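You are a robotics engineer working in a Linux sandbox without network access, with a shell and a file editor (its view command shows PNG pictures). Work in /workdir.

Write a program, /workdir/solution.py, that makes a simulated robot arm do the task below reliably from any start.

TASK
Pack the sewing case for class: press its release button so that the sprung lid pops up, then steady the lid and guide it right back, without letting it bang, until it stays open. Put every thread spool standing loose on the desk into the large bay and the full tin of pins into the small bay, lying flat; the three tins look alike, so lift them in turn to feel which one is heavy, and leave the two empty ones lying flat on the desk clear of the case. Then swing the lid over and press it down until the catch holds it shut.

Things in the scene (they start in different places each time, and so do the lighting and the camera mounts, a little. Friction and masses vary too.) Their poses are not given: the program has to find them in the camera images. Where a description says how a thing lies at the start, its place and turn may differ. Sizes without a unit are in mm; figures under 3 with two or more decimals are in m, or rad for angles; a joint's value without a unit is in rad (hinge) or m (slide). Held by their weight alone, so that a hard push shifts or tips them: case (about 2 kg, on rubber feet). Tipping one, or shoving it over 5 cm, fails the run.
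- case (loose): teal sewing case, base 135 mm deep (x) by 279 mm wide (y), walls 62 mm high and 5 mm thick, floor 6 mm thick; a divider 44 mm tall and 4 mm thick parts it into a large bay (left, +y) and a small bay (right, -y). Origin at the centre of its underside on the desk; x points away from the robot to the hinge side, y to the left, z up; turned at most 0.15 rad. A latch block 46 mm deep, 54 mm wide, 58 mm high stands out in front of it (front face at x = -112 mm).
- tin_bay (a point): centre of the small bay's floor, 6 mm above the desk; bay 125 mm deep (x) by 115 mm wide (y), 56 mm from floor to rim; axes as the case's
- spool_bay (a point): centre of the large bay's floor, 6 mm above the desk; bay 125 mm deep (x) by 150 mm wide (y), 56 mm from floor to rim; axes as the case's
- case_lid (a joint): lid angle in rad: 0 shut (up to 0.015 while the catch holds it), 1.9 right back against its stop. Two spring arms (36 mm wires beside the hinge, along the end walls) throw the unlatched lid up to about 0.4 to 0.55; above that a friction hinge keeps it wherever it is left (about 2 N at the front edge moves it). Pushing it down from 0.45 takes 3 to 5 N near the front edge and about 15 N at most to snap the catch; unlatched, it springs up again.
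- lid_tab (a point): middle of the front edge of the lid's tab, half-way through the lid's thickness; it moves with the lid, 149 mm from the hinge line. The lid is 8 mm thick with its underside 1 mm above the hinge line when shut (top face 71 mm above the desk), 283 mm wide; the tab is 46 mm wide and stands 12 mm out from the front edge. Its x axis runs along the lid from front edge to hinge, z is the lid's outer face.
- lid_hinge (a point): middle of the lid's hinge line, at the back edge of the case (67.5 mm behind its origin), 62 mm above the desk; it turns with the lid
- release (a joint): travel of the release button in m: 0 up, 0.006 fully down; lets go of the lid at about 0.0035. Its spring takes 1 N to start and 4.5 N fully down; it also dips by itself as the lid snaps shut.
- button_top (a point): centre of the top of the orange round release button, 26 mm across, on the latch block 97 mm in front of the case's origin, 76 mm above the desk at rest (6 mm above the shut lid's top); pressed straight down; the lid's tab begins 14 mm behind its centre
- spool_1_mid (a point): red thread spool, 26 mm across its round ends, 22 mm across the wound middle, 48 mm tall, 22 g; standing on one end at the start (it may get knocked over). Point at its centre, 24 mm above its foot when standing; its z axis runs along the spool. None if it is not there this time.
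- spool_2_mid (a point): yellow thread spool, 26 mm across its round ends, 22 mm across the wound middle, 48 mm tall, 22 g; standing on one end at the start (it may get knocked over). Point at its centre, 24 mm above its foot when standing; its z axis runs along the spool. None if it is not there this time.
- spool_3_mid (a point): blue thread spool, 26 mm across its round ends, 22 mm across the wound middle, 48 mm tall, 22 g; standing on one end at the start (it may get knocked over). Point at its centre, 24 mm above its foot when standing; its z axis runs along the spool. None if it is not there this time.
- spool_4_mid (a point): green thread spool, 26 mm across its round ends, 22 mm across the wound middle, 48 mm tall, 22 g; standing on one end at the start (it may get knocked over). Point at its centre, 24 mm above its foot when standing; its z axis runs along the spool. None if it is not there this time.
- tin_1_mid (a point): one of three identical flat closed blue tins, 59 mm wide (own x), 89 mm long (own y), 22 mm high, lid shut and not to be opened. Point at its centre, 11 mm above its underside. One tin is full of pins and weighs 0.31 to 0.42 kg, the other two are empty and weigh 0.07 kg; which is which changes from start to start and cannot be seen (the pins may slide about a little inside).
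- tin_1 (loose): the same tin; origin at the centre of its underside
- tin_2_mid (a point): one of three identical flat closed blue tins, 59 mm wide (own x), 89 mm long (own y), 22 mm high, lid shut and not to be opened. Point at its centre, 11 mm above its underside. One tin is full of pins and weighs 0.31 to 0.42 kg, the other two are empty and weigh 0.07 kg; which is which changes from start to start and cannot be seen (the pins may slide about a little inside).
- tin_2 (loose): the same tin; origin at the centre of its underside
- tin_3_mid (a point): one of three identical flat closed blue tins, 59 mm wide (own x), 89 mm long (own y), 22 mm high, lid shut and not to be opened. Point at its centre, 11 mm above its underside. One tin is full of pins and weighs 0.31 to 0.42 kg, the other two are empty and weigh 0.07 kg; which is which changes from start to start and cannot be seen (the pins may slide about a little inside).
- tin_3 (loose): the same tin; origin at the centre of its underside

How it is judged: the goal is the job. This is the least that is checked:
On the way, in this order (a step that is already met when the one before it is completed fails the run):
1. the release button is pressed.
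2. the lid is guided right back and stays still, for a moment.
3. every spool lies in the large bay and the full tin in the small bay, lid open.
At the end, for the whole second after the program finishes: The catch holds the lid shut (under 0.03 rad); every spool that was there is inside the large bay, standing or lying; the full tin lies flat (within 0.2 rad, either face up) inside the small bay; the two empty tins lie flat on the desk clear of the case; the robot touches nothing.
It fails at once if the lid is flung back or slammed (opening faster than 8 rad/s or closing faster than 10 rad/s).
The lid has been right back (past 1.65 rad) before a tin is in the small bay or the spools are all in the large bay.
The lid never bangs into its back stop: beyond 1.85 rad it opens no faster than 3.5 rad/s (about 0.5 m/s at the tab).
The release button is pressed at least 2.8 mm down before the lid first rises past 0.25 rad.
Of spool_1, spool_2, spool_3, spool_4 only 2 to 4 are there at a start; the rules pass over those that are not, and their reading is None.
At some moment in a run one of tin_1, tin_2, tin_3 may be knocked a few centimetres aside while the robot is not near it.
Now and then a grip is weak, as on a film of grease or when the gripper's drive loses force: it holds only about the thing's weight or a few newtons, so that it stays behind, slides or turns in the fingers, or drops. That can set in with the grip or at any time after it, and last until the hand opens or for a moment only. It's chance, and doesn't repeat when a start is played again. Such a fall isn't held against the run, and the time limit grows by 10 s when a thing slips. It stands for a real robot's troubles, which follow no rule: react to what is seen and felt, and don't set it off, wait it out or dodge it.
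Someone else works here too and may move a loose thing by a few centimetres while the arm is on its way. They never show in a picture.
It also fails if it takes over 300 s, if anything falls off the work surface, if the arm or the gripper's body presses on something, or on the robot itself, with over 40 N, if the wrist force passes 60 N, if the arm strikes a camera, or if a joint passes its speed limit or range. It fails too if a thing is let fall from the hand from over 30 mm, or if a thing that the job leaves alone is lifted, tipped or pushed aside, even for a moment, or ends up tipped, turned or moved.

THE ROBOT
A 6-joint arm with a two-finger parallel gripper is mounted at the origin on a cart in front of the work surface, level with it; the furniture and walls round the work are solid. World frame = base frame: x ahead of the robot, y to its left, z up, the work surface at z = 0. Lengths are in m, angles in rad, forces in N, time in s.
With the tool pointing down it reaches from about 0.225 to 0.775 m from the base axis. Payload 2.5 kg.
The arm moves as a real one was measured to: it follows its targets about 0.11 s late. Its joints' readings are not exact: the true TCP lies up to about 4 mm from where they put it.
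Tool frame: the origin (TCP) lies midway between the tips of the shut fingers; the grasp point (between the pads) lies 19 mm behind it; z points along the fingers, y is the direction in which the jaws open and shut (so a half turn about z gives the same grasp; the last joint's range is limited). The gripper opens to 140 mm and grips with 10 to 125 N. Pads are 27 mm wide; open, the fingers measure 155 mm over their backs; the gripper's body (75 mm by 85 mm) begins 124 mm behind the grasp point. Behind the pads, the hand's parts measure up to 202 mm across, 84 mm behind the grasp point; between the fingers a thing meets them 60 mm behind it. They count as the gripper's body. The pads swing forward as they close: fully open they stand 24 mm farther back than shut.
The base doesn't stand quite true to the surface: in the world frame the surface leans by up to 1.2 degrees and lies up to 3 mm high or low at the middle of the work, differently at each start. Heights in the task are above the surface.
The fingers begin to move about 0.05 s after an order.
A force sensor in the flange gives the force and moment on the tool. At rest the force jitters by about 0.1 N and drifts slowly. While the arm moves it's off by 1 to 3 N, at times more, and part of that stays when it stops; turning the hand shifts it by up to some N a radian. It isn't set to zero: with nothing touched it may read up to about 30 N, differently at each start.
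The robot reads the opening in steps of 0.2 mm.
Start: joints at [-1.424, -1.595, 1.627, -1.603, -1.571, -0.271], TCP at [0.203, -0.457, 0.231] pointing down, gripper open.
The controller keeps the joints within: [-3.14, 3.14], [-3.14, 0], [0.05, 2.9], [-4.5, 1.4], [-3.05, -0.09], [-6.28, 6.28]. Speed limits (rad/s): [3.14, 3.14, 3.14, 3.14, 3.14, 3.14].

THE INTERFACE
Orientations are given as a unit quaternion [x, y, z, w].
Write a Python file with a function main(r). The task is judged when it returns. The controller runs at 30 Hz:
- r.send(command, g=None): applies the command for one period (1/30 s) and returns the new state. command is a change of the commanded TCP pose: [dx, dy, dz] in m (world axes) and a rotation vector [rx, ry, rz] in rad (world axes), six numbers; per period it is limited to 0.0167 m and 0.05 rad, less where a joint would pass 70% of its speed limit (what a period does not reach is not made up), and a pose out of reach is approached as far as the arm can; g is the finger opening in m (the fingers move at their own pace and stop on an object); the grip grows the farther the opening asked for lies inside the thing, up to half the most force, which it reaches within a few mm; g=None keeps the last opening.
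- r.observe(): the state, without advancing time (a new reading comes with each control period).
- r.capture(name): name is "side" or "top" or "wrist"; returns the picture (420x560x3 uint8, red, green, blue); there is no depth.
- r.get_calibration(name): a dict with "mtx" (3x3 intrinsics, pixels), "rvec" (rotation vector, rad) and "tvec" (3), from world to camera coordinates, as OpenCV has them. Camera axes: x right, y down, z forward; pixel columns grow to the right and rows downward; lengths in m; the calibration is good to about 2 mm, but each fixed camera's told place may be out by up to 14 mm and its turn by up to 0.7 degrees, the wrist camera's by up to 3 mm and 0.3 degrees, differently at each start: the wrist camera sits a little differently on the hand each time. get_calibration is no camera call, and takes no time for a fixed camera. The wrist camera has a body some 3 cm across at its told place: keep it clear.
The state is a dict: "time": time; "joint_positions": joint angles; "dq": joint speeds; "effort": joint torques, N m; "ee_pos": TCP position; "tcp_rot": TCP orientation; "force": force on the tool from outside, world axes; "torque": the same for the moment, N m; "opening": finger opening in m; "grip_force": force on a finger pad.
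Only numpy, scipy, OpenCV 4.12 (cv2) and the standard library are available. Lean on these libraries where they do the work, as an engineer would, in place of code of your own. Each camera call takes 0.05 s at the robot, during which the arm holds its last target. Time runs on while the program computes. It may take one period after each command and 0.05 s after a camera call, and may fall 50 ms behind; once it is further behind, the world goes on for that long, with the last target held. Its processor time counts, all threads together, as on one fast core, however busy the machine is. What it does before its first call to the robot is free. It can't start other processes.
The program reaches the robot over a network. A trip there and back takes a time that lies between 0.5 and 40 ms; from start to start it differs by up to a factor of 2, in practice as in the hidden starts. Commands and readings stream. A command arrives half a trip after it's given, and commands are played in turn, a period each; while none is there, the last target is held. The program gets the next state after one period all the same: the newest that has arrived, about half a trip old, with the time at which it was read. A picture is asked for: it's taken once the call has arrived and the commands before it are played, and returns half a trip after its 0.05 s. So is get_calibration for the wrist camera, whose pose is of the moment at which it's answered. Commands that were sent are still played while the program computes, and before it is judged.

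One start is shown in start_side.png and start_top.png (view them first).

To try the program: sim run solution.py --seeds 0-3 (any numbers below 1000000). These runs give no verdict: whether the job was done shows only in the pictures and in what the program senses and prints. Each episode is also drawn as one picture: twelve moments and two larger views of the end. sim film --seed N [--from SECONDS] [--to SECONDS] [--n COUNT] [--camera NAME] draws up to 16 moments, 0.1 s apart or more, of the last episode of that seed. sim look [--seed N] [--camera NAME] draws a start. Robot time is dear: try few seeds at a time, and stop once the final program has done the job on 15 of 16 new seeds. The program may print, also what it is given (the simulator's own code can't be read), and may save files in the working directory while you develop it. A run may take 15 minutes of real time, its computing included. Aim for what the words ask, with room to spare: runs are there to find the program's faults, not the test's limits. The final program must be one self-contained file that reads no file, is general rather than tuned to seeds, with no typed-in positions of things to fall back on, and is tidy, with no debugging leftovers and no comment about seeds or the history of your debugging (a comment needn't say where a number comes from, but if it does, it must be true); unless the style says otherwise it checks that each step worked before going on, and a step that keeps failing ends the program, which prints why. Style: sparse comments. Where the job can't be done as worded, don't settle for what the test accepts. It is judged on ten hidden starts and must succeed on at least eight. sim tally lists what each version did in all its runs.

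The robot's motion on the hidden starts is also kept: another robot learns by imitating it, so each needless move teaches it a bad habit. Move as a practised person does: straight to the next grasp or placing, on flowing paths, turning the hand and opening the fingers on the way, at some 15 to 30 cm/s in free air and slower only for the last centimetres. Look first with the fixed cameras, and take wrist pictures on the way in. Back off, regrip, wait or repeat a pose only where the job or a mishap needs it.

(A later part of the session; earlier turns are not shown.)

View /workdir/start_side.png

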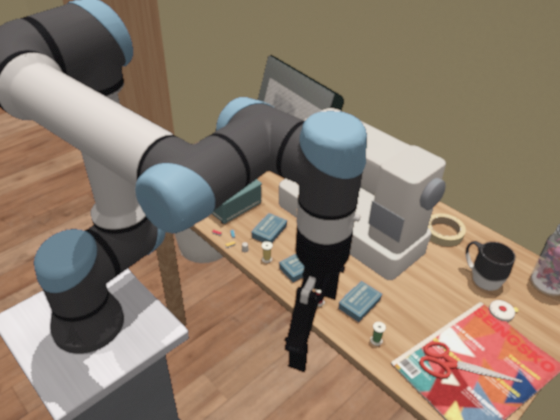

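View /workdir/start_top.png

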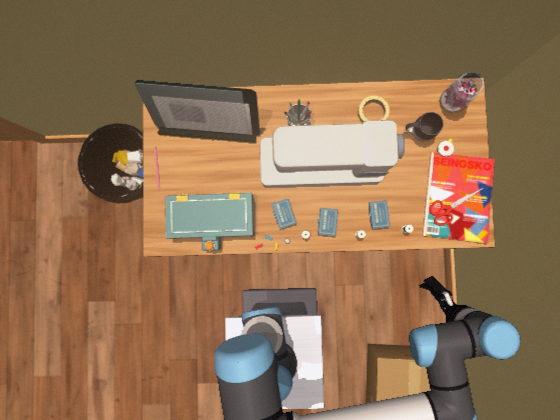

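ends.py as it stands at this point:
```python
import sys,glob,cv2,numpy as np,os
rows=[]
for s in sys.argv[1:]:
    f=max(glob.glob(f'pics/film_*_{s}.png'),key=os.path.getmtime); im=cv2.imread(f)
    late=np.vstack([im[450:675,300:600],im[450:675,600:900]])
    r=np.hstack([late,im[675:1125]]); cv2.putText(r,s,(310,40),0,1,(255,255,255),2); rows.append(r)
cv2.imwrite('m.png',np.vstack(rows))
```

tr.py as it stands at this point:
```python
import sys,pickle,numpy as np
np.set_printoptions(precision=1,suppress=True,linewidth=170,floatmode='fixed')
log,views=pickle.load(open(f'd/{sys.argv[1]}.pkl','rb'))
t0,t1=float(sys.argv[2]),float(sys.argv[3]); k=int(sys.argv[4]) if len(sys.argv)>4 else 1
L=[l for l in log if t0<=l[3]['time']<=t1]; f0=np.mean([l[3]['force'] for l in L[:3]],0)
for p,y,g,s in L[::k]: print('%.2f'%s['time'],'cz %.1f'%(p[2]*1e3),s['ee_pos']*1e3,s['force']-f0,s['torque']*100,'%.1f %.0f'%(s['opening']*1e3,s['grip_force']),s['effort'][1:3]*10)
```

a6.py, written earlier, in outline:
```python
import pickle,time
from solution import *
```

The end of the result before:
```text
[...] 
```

```bash
cd /workdir; awk 'length>120' solution.py; sim run solution.py --seeds 309,401,402,403 2>&1 | grep -v drawn; python3 ends.py 309 401 402 403
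```

View /workdir/m.png

```text
seed 309: ran (59.23 s, 0.06 s of it while the program computed)
  peaks (forces smoothed over 0.04 s; joint_speed as a share of its limit): {'wrist_N': 21.14, 'joint_speed': 0.58}; upsets: ['tin_1 knocked at 45.6 s']
  printed:
    The lid stands at 1.84 rad.
    The grip is weak; gripping again.
    All 3 spools are in the large bay.
    This tin weighs 0.6 N.
    The grip is weak; gripping again.
    The grip is weak; gripping again.
    This tin weighs 0.8 N.
    This tin weighs 3.9 N.
    The case is packed and shut.
seed 401: ran (49.91 s, 0.06 s of it while the program computed)
  peaks (forces smoothed over 0.04 s; joint_speed as a share of its limit): {'wrist_N': 21.64, 'joint_speed': 0.58}; upsets: ['case was moved 19 mm at 2.9 s']
  printed:
    The lid stands at 1.84 rad.
    All 3 spools are in the large bay.
    This tin weighs 0.8 N.
    This tin weighs 3.5 N.
    The case is packed and shut.
seed 402: ran (51.4 s, 0.07 s of it while the program computed)
  peaks (forces smoothed over 0.04 s; joint_speed as a share of its limit): {'wrist_N': 25.71, 'joint_speed': 0.58}; upsets: ['spool_1 was moved 20 mm at 16.2 s']
  printed:
    The lid stands at 1.89 rad.
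    All 3 spools are in the large bay.
    This tin weighs 0.9 N.
    The grip is weak; gripping again.
    This tin weighs 3.2 N.
    The case is packed and shut.
seed 403: ran (56.85 s, 0.07 s of it while the program computed)
  peaks (forces smoothed over 0.04 s; joint_speed as a share of its limit): {'wrist_N': 24.09, 'joint_speed': 0.58}; upsets: ['spool_1 was moved 28 mm at 1.5 s', 'tin_1 knocked at 11.1 s']
  printed:
    The lid stands at 1.84 rad.
    The grip is weak; gripping again.
    All 3 spools are in the large bay.
    This tin weighs 1.0 N.
    This tin weighs 1.2 N.
    This tin weighs 4.3 N.
    The case is packed and shut.
4 run
```

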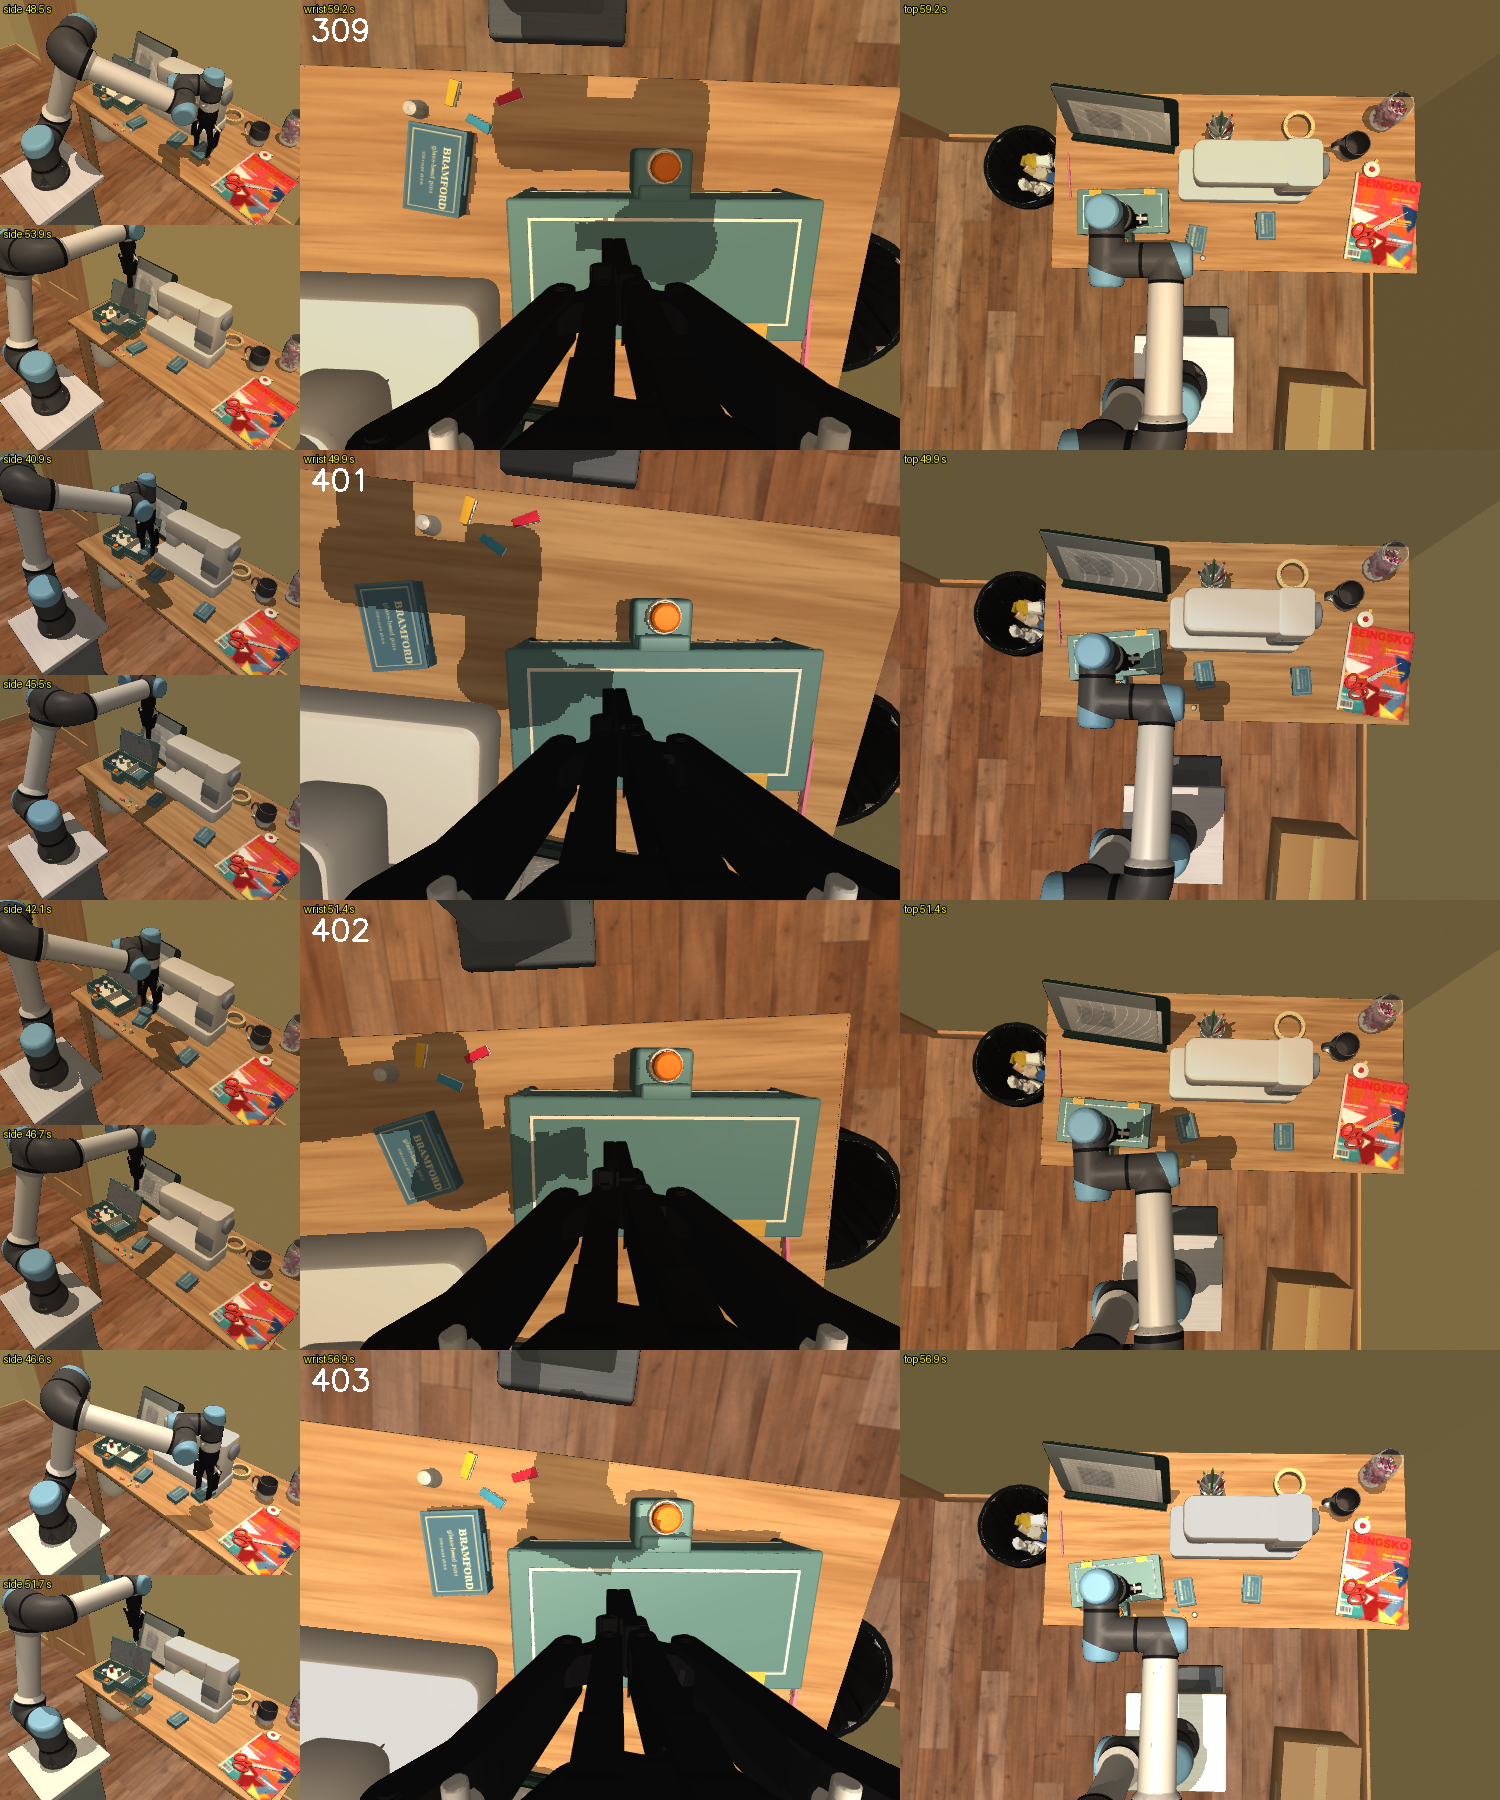

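```bash
cd /workdir; python3 tr.py 52016c 17.3 20.0 2 | awk '{print $1,$3,$(NF-3),$(NF-2),$(NF-4)}' | tr '\n' ';'; echo; sim run solution.py --seeds 404-407 2>&1 | grep -v drawn; python3 ends.py 404 405 406 407
```

View /workdir/m.png

```text
17.31 26.0 52.0 0 3.5];17.38 24.2 52.0 0 4.8];17.44 24.2 51.1 0 4.3];17.51 24.2 35.8 0 5.1];17.57 24.2 20.3 51 4.2];17.64 24.2 19.4 61 5.2];17.71 26.0 19.4 61 6.7];17.77 31.2 19.4 60 6.2];17.84 39.9 21.2 27 5.0];17.91 39.9 23.8 3 5.0];17.98 39.9 19.4 61 4.2];18.04 39.3 19.4 61 5.0];18.11 38.4 19.4 61 4.7];18.18 37.1 19.4 61 3.9];18.24 35.7 19.4 61 4.9];18.31 34.4 19.4 61 6.6];18.38 33.1 19.4 61 4.5];18.44 31.7 19.4 61 4.0];18.51 30.4 19.4 61 4.5];18.57 29.1 19.4 61 5.5];18.64 27.7 19.4 61 6.4];18.71 26.4 19.4 61 6.5];18.77 25.2 19.4 61 4.5];18.84 24.5 19.4 62 5.4];18.91 26.6 19.4 62 6.3];18.98 26.6 27.2 0 3.7];19.04 26.6 43.7 0 4.2];19.11 26.2 51.8 0 4.3];19.18 25.0 52.0 0 4.0];19.24 24.2 52.0 0 3.5];19.31 24.2 51.1 0 3.8];19.38 24.2 35.8 0 3.9];19.44 24.2 20.3 51 4.9];19.51 24.2 19.4 61 4.8];19.57 26.0 19.4 61 5.8];19.64 31.2 19.4 61 2.7];19.71 39.9 19.4 61 4.6];19.77 52.2 19.4 61 4.8];19.84 67.5 19.4 61 4.3];19.91 81.0 19.4 61 5.8];19.98 92.2 19.4 61 4.3];
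seed 404: ran (59.93 s, 0.07 s of it while the program computed)
  peaks (forces smoothed over 0.04 s; joint_speed as a share of its limit): {'wrist_N': 21.6, 'joint_speed': 0.58}; upsets: ['spool_1 was moved 27 mm at 9.0 s']
  printed:
    The lid stands at 1.89 rad.
    The spool is not where it was seen.
    All 3 spools are in the large bay.
    This tin weighs 0.6 N.
    This tin weighs 0.5 N.
    This tin weighs 3.6 N.
    The case is packed and shut.
seed 405: ran (42.28 s, 0.07 s of it while the program computed)
  peaks (forces smoothed over 0.04 s; joint_speed as a share of its limit): {'wrist_N': 25.7, 'joint_speed': 0.58}
  printed:
    The lid stands at 1.89 rad.
    All 2 spools are in the large bay.
    This tin weighs 0.7 N.
    This tin weighs 3.7 N.
    The case is packed and shut.
seed 406: ran (35.71 s, 0.06 s of it while the program computed)
  peaks (forces smoothed over 0.04 s; joint_speed as a share of its limit): {'wrist_N': 33.13, 'joint_speed': 0.58}; upsets: ['tin_3 knocked at 24.7 s']
  printed:
    The lid stands at 1.89 rad.
    All 2 spools are in the large bay.
    This tin weighs 3.9 N.
    The case is packed and shut.
seed 407: ran (45.1 s, 0.08 s of it while the program computed)
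  peaks (forces smoothed over 0.04 s; joint_speed as a share of its limit): {'wrist_N': 24.37, 'joint_speed': 0.58}
  printed:
    The lid stands at 1.89 rad.
    All 2 spools are in the large bay.
    The grip is weak; gripping again.
    This tin weighs 0.9 N.
    The grip is weak; gripping again.
    This tin weighs 3.7 N.
    The case is packed and shut.
4 run
```

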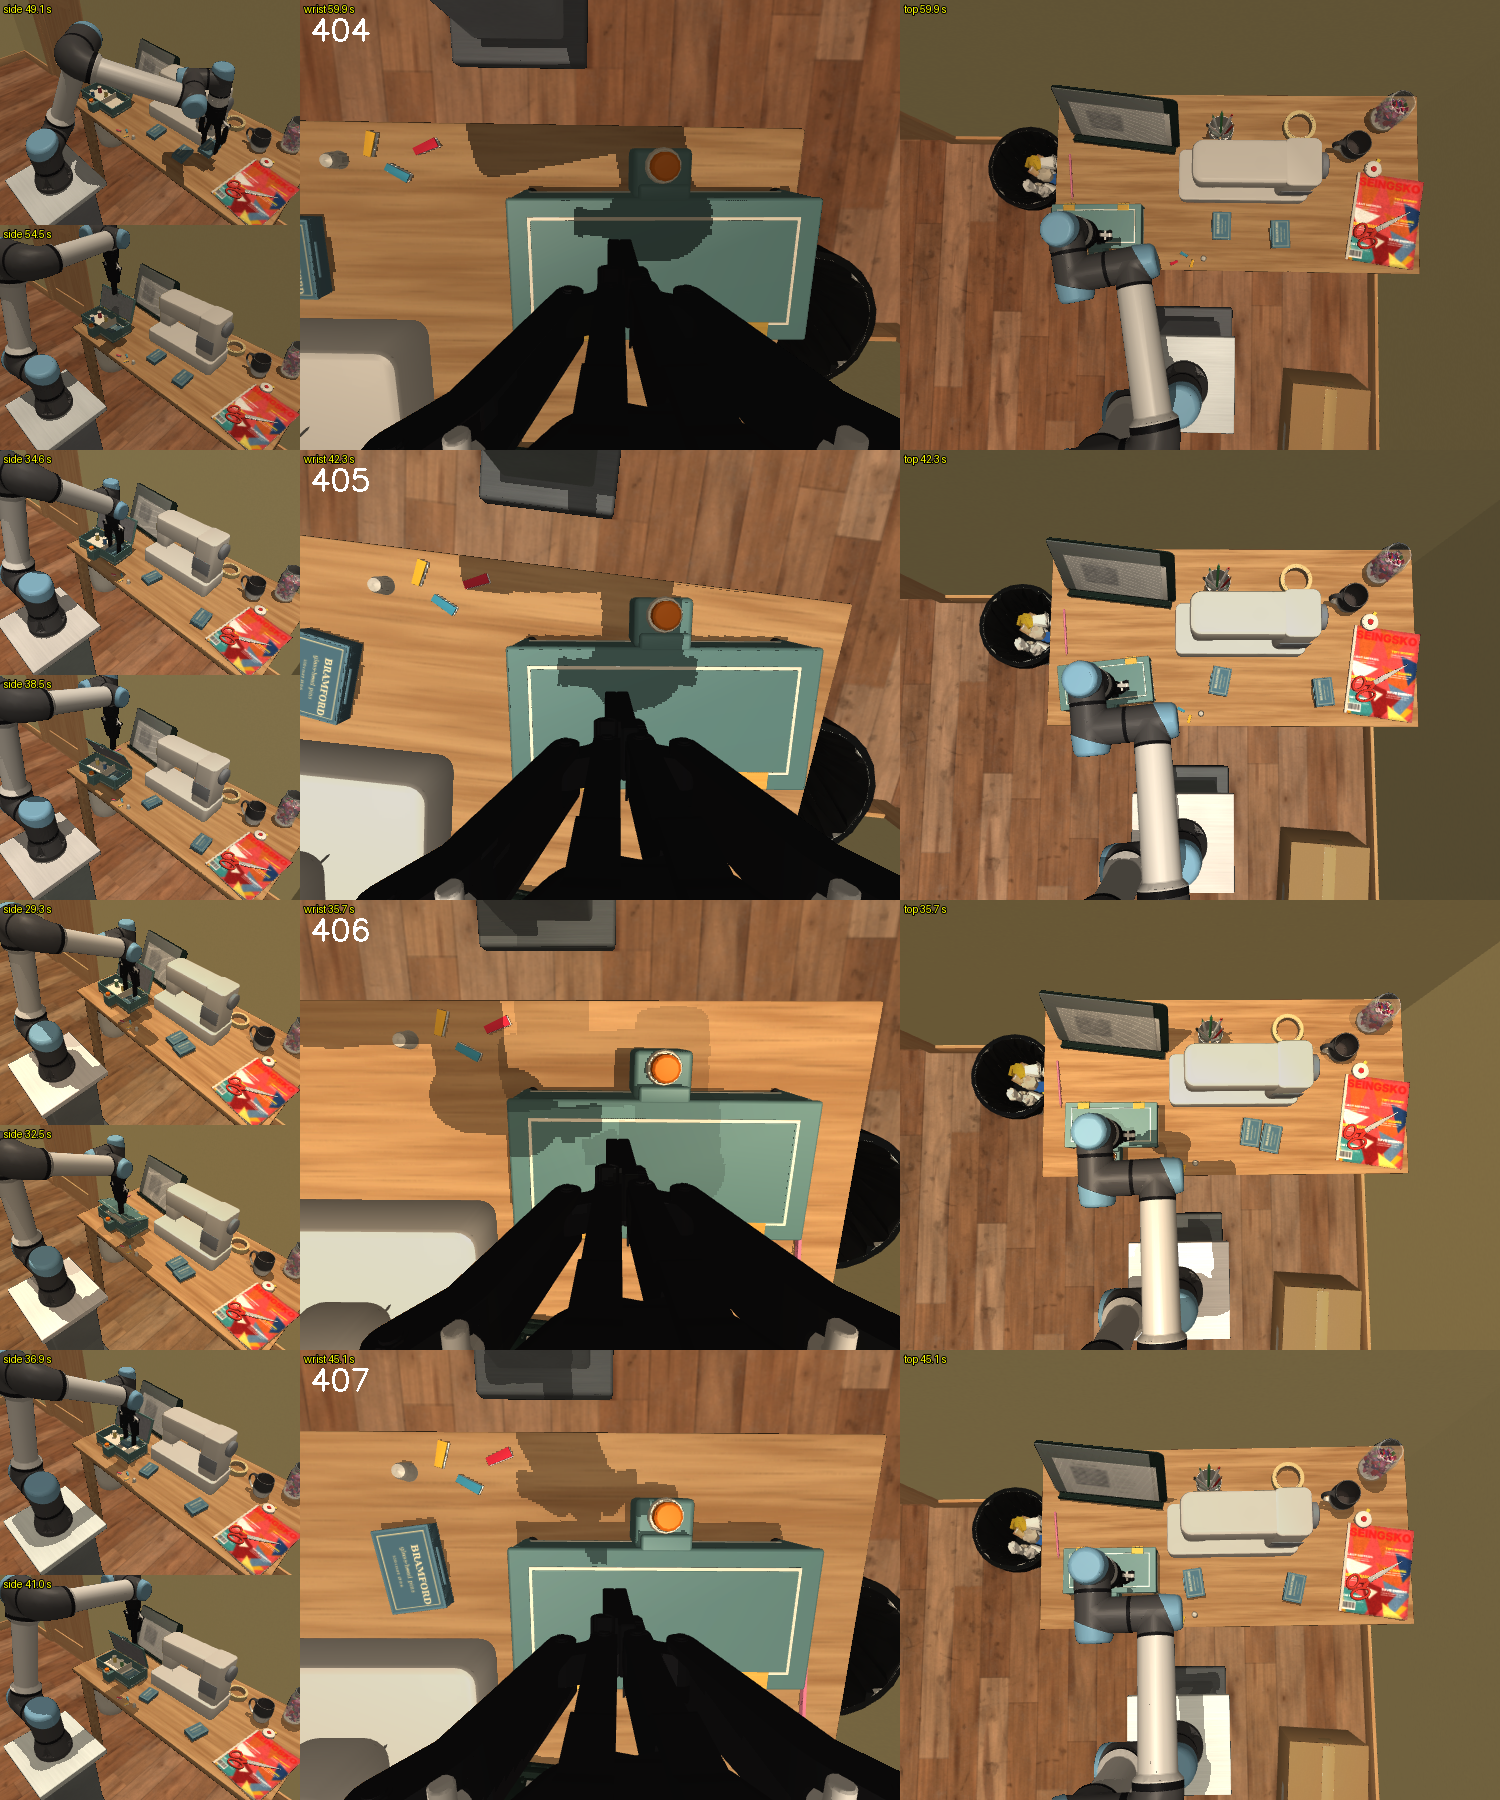

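```bash
cd /workdir; sim run solution.py --seeds 408-411 2>&1 | grep -v drawn; python3 ends.py 408 409 410 411
```

View /workdir/m.png

```text
seed 408: ran (41.23 s, 0.06 s of it while the program computed)
  peaks (forces smoothed over 0.04 s; joint_speed as a share of its limit): {'wrist_N': 22.65, 'joint_speed': 0.58}; upsets: ['spool_1 was moved 26 mm at 1.2 s', 'tin_2 knocked at 36.8 s']
  printed:
    The lid stands at 1.89 rad.
    All 2 spools are in the large bay.
    This tin weighs 0.6 N.
    This tin weighs 3.6 N.
    The case is packed and shut.
seed 409: ran (46.1 s, 0.06 s of it while the program computed)
  peaks (forces smoothed over 0.04 s; joint_speed as a share of its limit): {'wrist_N': 21.29, 'joint_speed': 0.58}
  printed:
    The lid stands at 1.89 rad.
    All 3 spools are in the large bay.
    This tin weighs 3.0 N.
    The case is packed and shut.
seed 410: ran (46.76 s, 0.12 s of it while the program computed)
  peaks (forces smoothed over 0.04 s; joint_speed as a share of its limit): {'wrist_N': 25.41, 'joint_speed': 0.58}
  printed:
    The lid stands at 1.89 rad.
    All 3 spools are in the large bay.
    This tin weighs 3.5 N.
    The case is packed and shut.
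seed 411: ran (55.4 s, 0.05 s of it while the program computed)
  peaks (forces smoothed over 0.04 s; joint_speed as a share of its limit): {'wrist_N': 22.83, 'joint_speed': 0.58}; upsets: ['spool_1 was moved 29 mm at 8.3 s', 'tin_2 knocked at 15.9 s']
  printed:
    The lid stands at 1.89 rad.
    All 4 spools are in the large bay.
    The grip is weak; gripping again.
    This tin weighs 2.8 N.
    The case is packed and shut.
4 run
```

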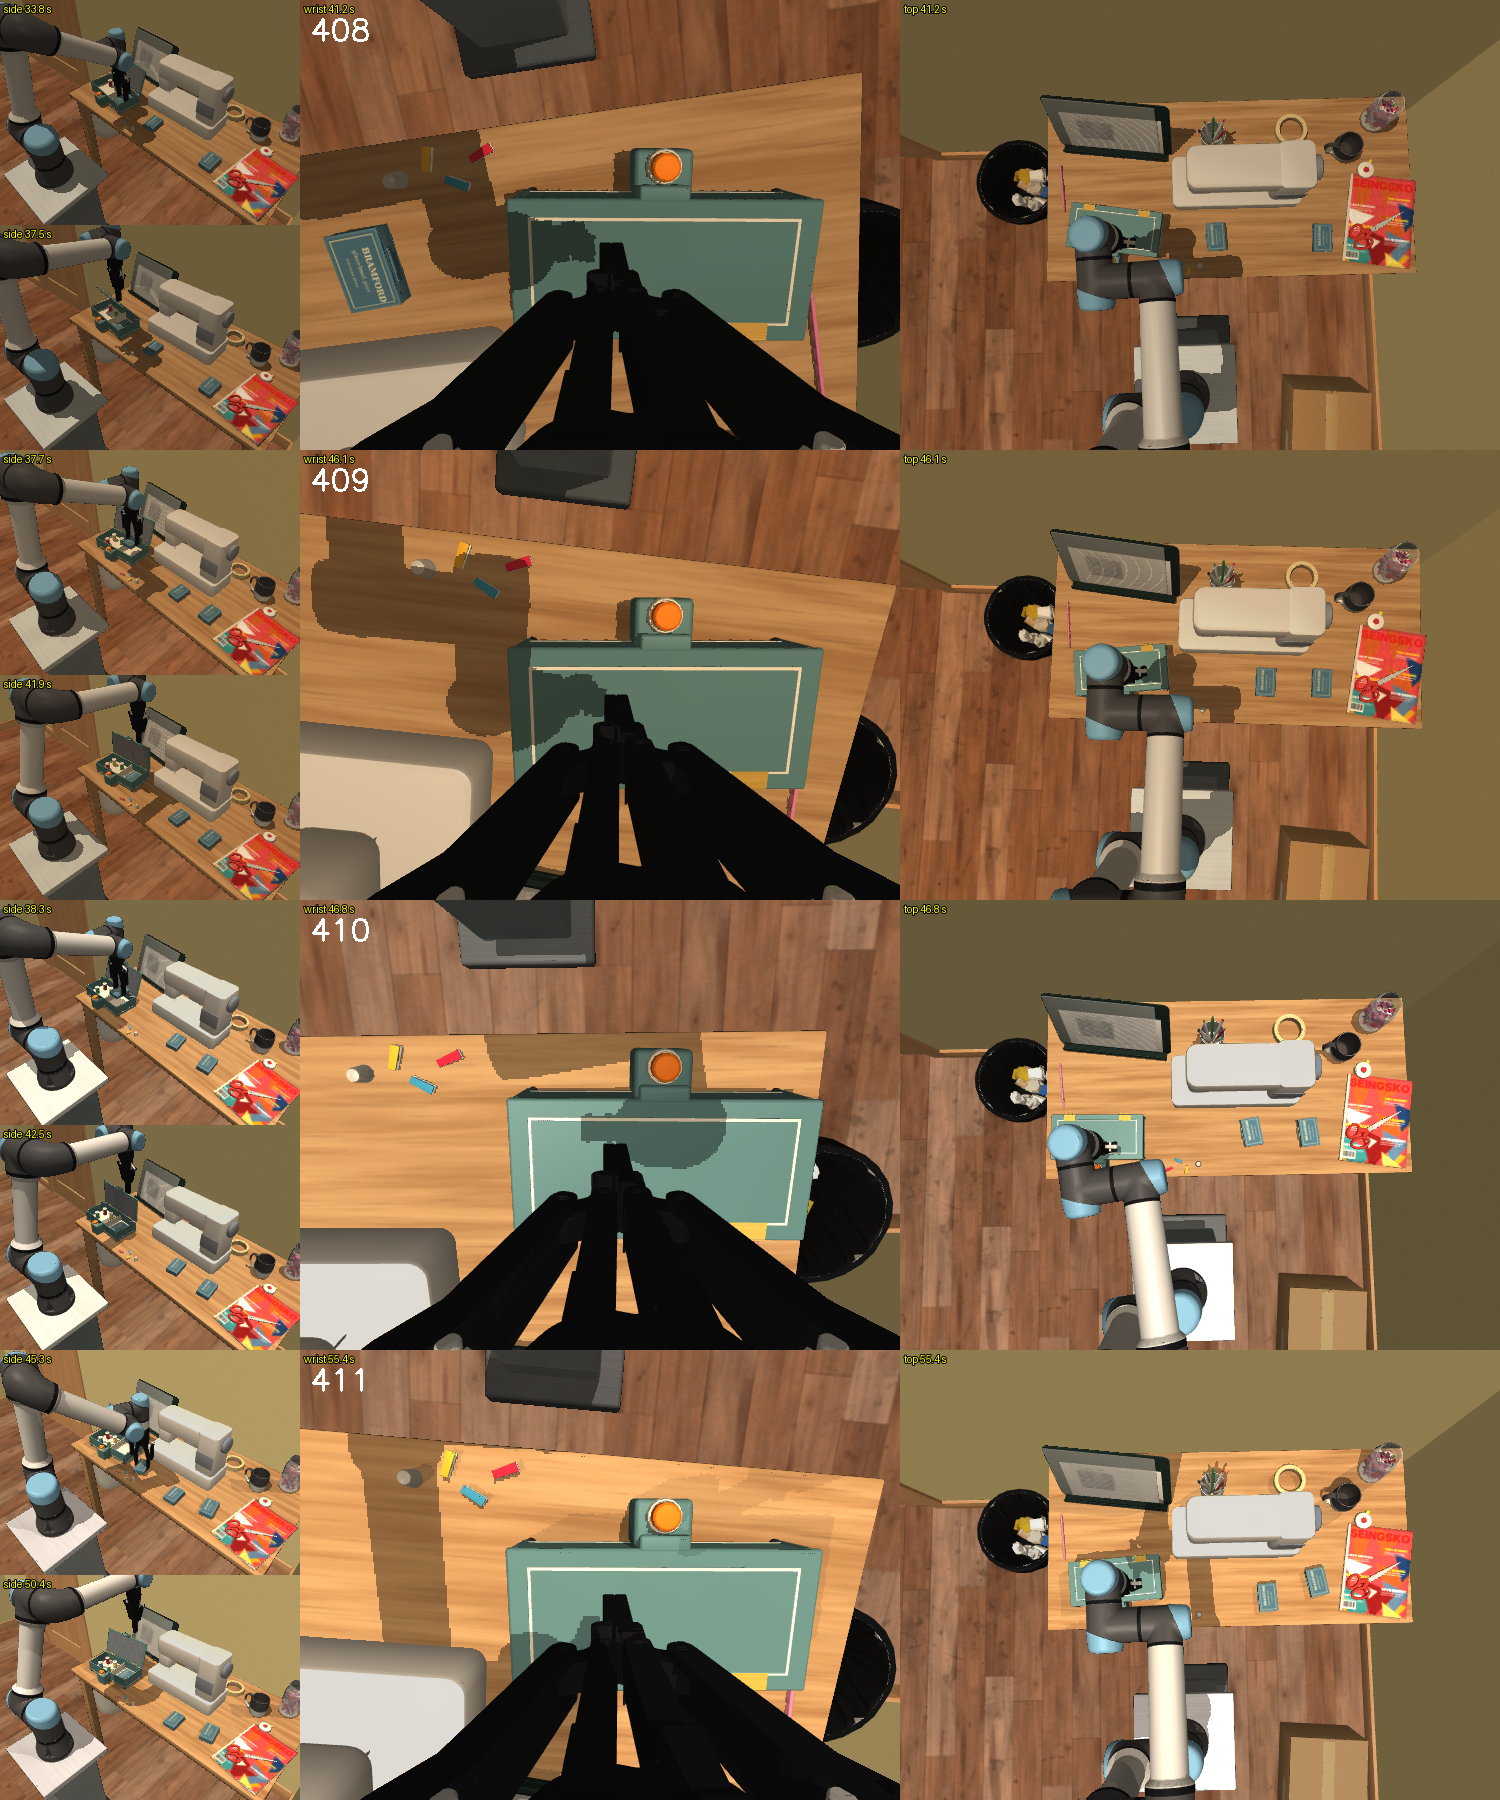

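```bash
cd /workdir; sim run solution.py --seeds 412-416 2>&1 | grep -v drawn; python3 ends.py 412 413 414 415 416
```

View /workdir/m.png

```text
seed 412: ran (45.69 s, 0.07 s of it while the program computed)
  peaks (forces smoothed over 0.04 s; joint_speed as a share of its limit): {'wrist_N': 22.01, 'joint_speed': 0.58}; upsets: ['tin_3 knocked at 15.1 s']
  printed:
    The lid stands at 1.84 rad.
    All 3 spools are in the large bay.
    This tin weighs 3.6 N.
    The case is packed and shut.
seed 413: ran (53.65 s, 0.07 s of it while the program computed)
  peaks (forces smoothed over 0.04 s; joint_speed as a share of its limit): {'wrist_N': 21.91, 'joint_speed': 0.59}; upsets: ['spool_1 was moved 29 mm at 8.0 s']
  printed:
    The lid stands at 1.89 rad.
    All 4 spools are in the large bay.
    This tin weighs 3.5 N.
    The case is packed and shut.
seed 414: ran (41.53 s, 0.16 s of it while the program computed)
  peaks (forces smoothed over 0.04 s; joint_speed as a share of its limit): {'wrist_N': 20.77, 'joint_speed': 0.58}
  printed:
    The lid stands at 1.89 rad.
    All 2 spools are in the large bay.
    This tin weighs 0.8 N.
    This tin weighs 3.6 N.
    The case is packed and shut.
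seed 415: ran (48.89 s, 0.07 s of it while the program computed)
  peaks (forces smoothed over 0.04 s; joint_speed as a share of its limit): {'wrist_N': 23.94, 'joint_speed': 0.58}; upsets: ['tin_3 knocked at 31.0 s']
  printed:
    The lid stands at 1.89 rad.
    The grip is weak; gripping again.
    All 2 spools are in the large bay.
    This tin weighs 0.5 N.
    This tin weighs 0.6 N.
    This tin weighs 3.5 N.
    The case is packed and shut.
seed 416: ran (55.12 s, 0.07 s of it while the program computed)
  peaks (forces smoothed over 0.04 s; joint_speed as a share of its limit): {'wrist_N': 25.89, 'joint_speed': 0.58}; upsets: ['tin_1 knocked at 11.6 s']
  printed:
    The lid stands at 1.89 rad.
    All 3 spools are in the large bay.
    This tin weighs 1.0 N.
    This tin weighs 0.9 N.
    This tin weighs 3.5 N.
    The case is packed and shut.
5 run
```

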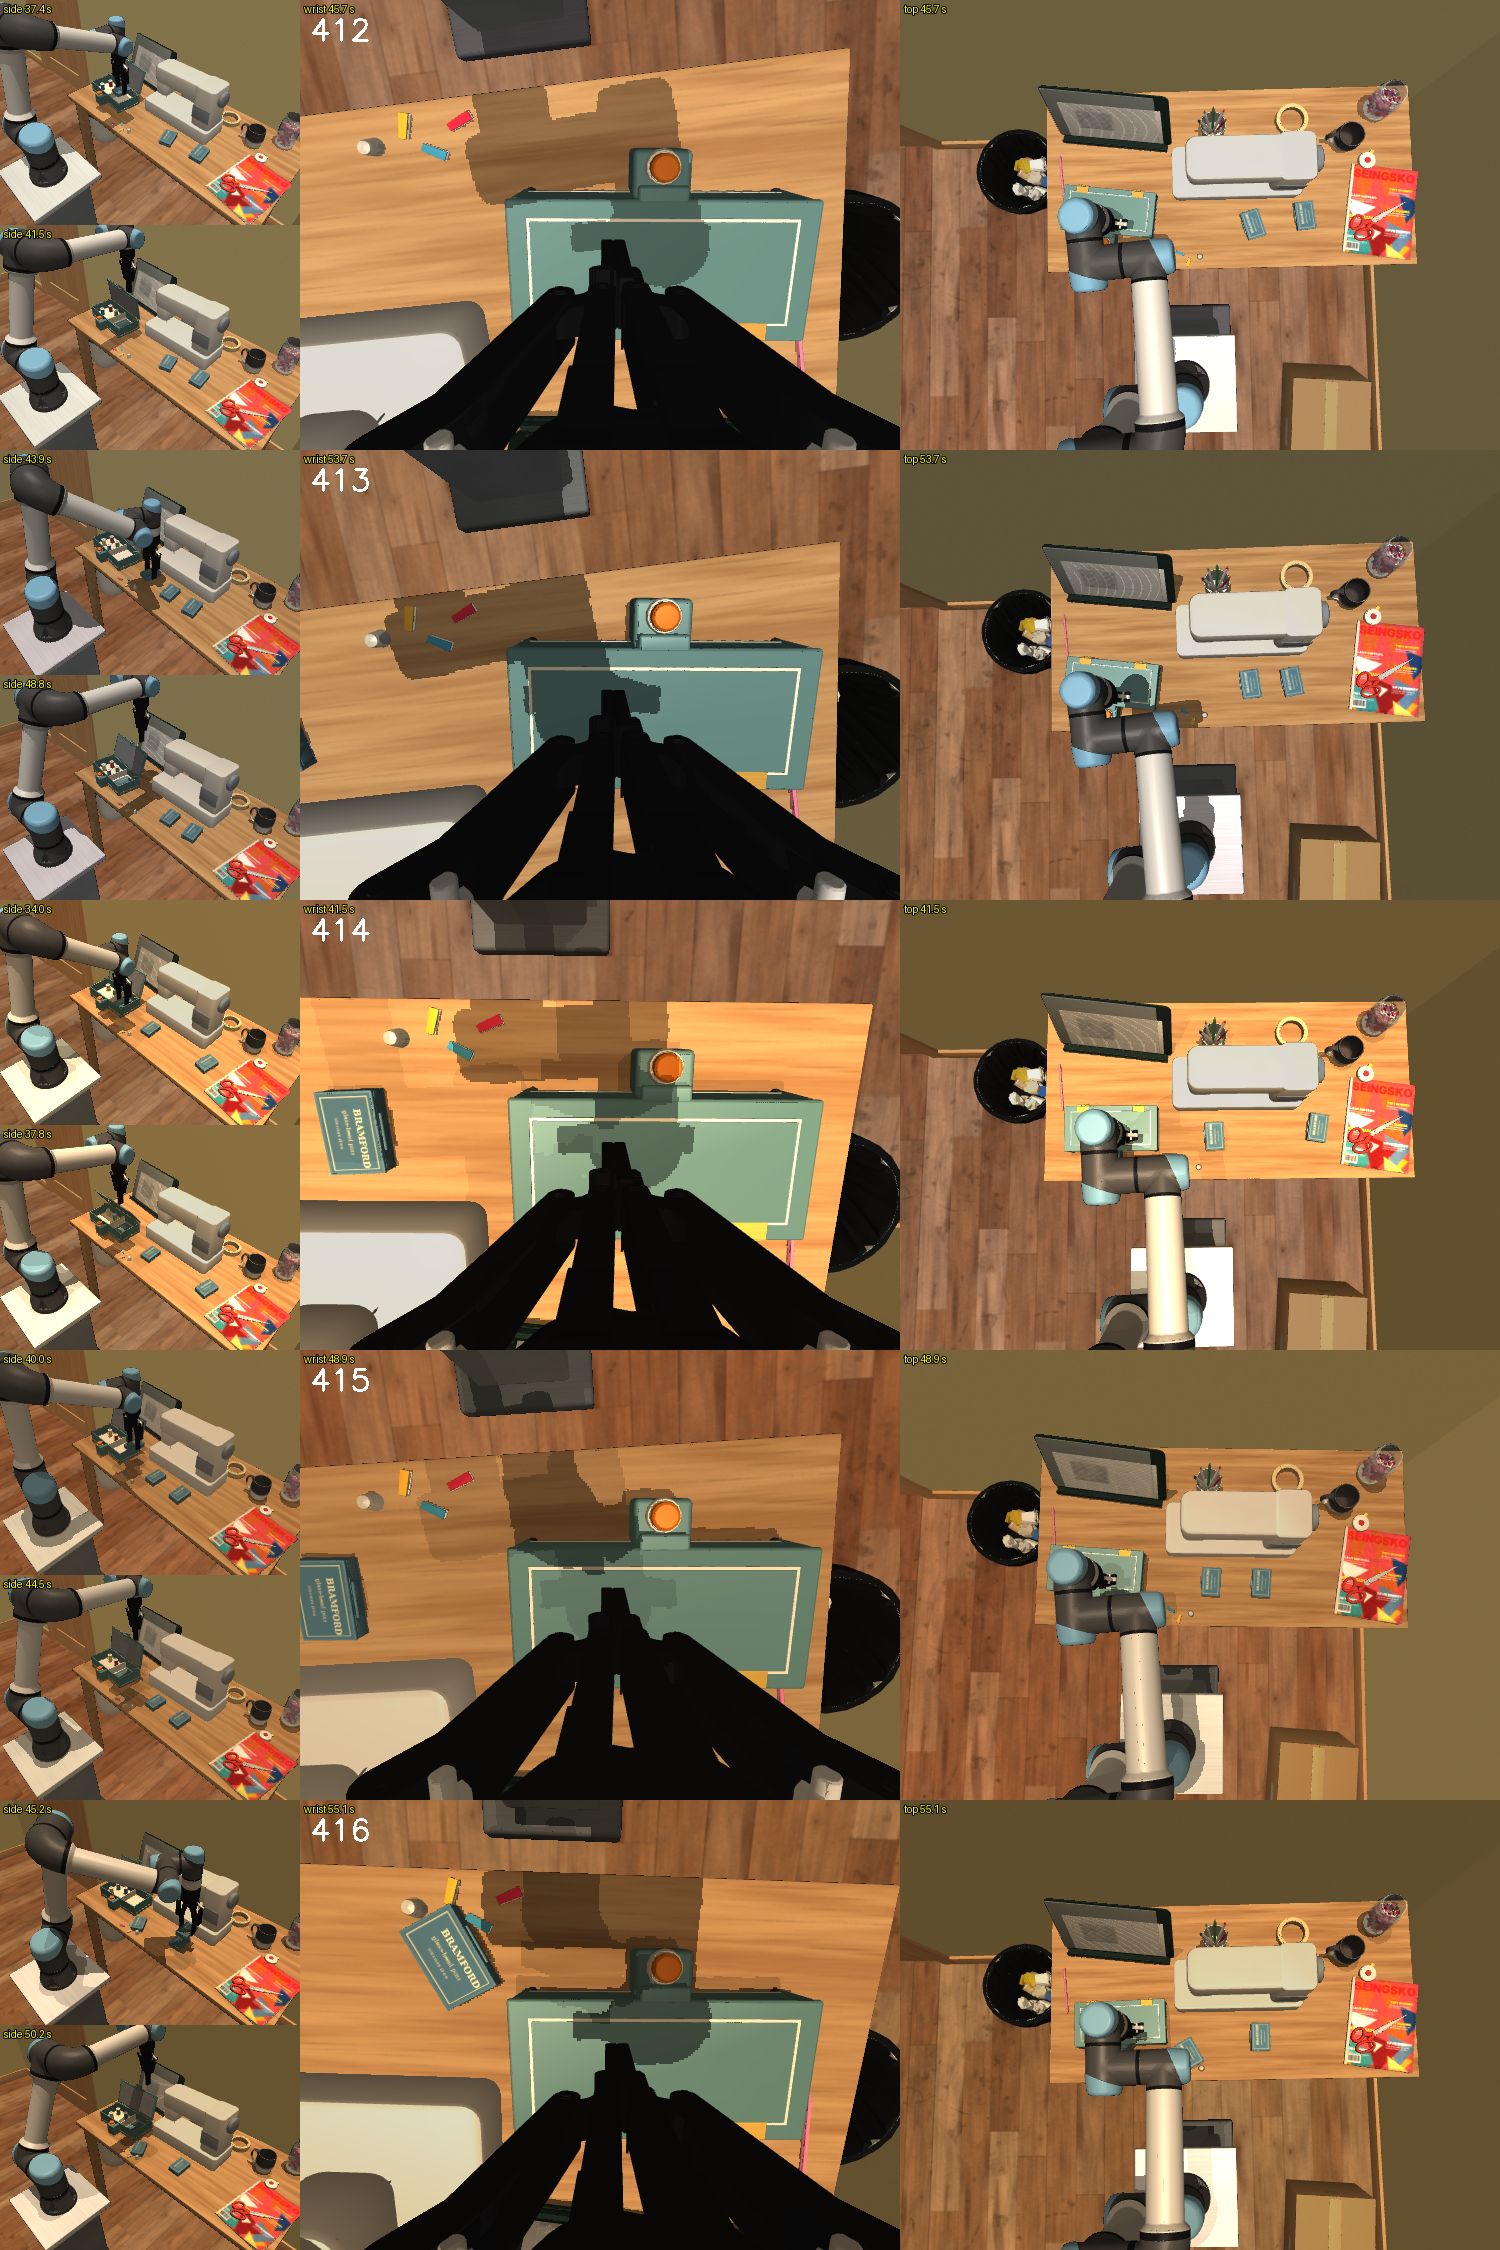

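```bash
cd /workdir; sim film --seed 416 --from 32.5 --to 39 --n 16 --camera wrist; sim tally | tail -12; cat part_vision.py part_arm.py part_task.py | cmp - solution.py && grep -n -i 'seed\|debug\|open(' solution.py
```

```text
picture: /workdir/pics/part_3_416.png
version 8, inj.py: 1 runs, on seeds 9; peak wrist force 21 N, highest fall 62 mm, largest shift of a thing to be left alone 87 mm
version 9, inj.py: 2 runs, on seeds 0,3; peak wrist force 23 N, highest fall 67 mm, largest shift of a thing to be left alone 0 mm
version 10, inj.py: 2 runs, on seeds 0,3; peak wrist force 23 N, highest fall 55 mm, largest shift of a thing to be left alone 197 mm
version 11, inj.py: 1 runs, on seeds 0; peak wrist force 22 N, highest fall 66 mm, largest shift of a thing to be left alone 261 mm
version 12, solution.py: 6 runs, on seeds 101-106; peak wrist force 45 N, highest fall 1 mm, largest shift of a thing to be left alone 501 mm
version 13, solution.py: 6 runs, on seeds 101,201-205; peak wrist force 30 N, highest fall 1 mm, largest shift of a thing to be left alone 517 mm
version 14, dev.py: 2 runs, on seeds 201,203; peak wrist force 25 N, highest fall 0 mm, largest shift of a thing to be left alone 57 mm
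version 15, dev.py: 2 runs, on seeds 201,203; peak wrist force 52 N, highest fall 1 mm, largest shift of a thing to be left alone 195 mm
version 16, dev.py: 1 runs, on seeds 201; peak wrist force 24 N, highest fall 1 mm, largest shift of a thing to be left alone 528 mm
version 17, solution.py: 12 runs, on seeds 301-312; peak wrist force 37 N, highest fall 1 mm, largest shift of a thing to be left alone 635 mm
version 18, dev.py: 1 runs, on seeds 309; peak wrist force 24 N, highest fall 1 mm, largest shift of a thing to be left alone 519 mm
version 19, solution.py as it stands: 17 runs, on seeds 309,401-416; peak wrist force 33 N, highest fall 1 mm, largest shift of a thing to be left alone 633 mm
772:        points = [self.desk.above(arm.pos, max(0.11, arm.pos[2])), self.desk.above(self.in_the_open(xy), 0.18)]
788:    def in_the_open(self, xy):
```

View /workdir/pics/part_3_416.png

```bash
cd /workdir; sim tally | head -12; sim --help 2>&1 | head -30; sim tally --help 2>&1 | head
```

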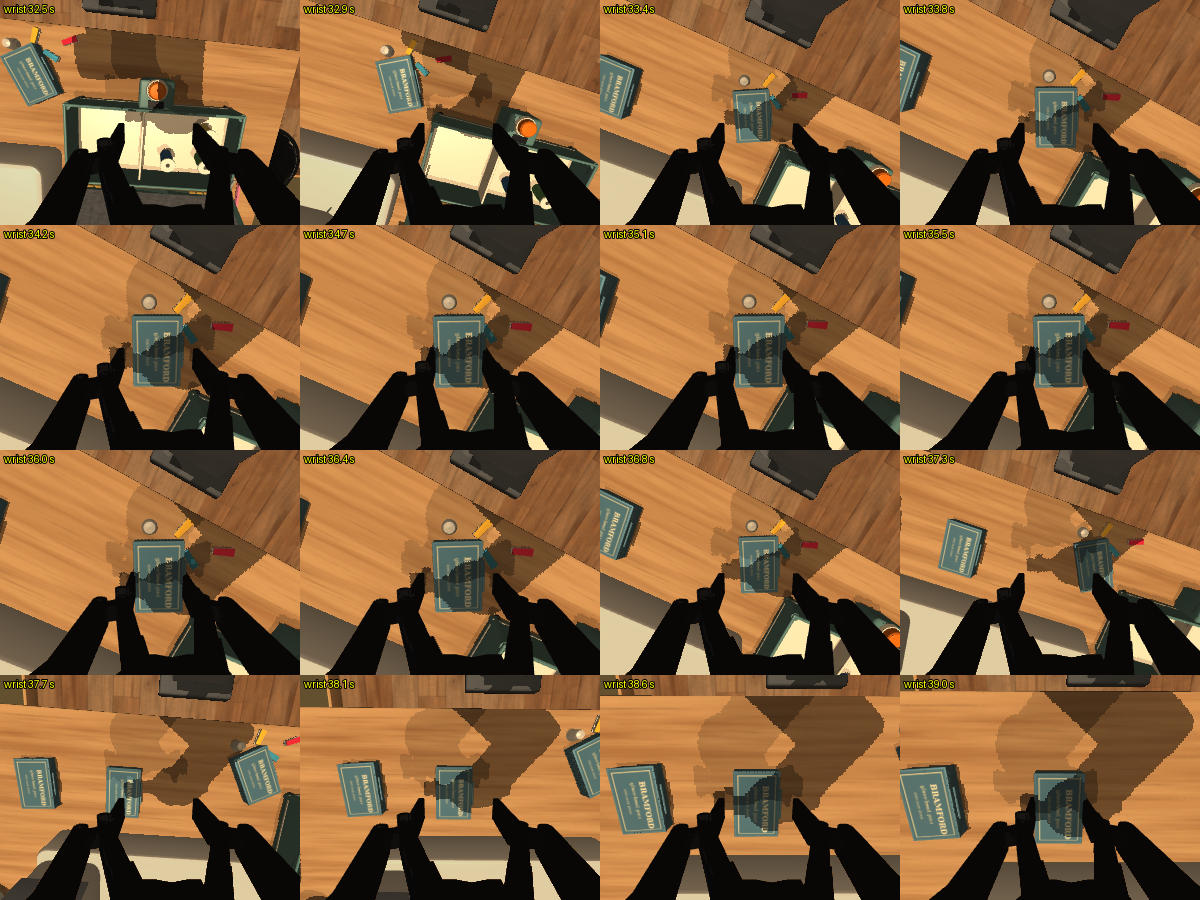

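```text
versions 1-7: 11 runs
version 8, inj.py: 1 runs, on seeds 9; peak wrist force 21 N, highest fall 62 mm, largest shift of a thing to be left alone 87 mm
version 9, inj.py: 2 runs, on seeds 0,3; peak wrist force 23 N, highest fall 67 mm, largest shift of a thing to be left alone 0 mm
version 10, inj.py: 2 runs, on seeds 0,3; peak wrist force 23 N, highest fall 55 mm, largest shift of a thing to be left alone 197 mm
version 11, inj.py: 1 runs, on seeds 0; peak wrist force 22 N, highest fall 66 mm, largest shift of a thing to be left alone 261 mm
version 12, solution.py: 6 runs, on seeds 101-106; peak wrist force 45 N, highest fall 1 mm, largest shift of a thing to be left alone 501 mm
version 13, solution.py: 6 runs, on seeds 101,201-205; peak wrist force 30 N, highest fall 1 mm, largest shift of a thing to be left alone 517 mm
version 14, dev.py: 2 runs, on seeds 201,203; peak wrist force 25 N, highest fall 0 mm, largest shift of a thing to be left alone 57 mm
version 15, dev.py: 2 runs, on seeds 201,203; peak wrist force 52 N, highest fall 1 mm, largest shift of a thing to be left alone 195 mm
version 16, dev.py: 1 runs, on seeds 201; peak wrist force 24 N, highest fall 1 mm, largest shift of a thing to be left alone 528 mm
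version 17, solution.py: 12 runs, on seeds 301-312; peak wrist force 37 N, highest fall 1 mm, largest shift of a thing to be left alone 635 mm
version 18, dev.py: 1 runs, on seeds 309; peak wrist force 24 N, highest fall 1 mm, largest shift of a thing to be left alone 519 mm
usage: sim [-h] {run,look,film,tally} ...

positional arguments:
  {run,look,film,tally}

options:
  -h, --help            show this help message and exit
usage: sim tally [-h] [program]

positional arguments:
  program

options:
  -h, --help  show this help message and exit
```

```bash
cd /workdir; python3 - <<'E'
from a6 import *
for k,tally in (('2365ba',195),('2f00a5',528),('52016c',519)):
    log,V=load(k); g=np.array([l[3]['grip_force']>40 and l[3]['opening']>.05 for l in log]); P=np.array([l[3]['ee_pos'] for l in log])
    segs=[s for s in np.split(np.arange(len(g)),np.where(np.diff(g))[0]+1) if g[s[0]]]
    print(k,'tally',tally,'full tin carried',round(1e3*max(apart(P[s[0]],P[s[-1]]) for s in segs)))
E
```

```text
2365ba tally 195 full tin carried 192
2f00a5 tally 528 full tin carried 528
52016c tally 519 full tin carried 519
```

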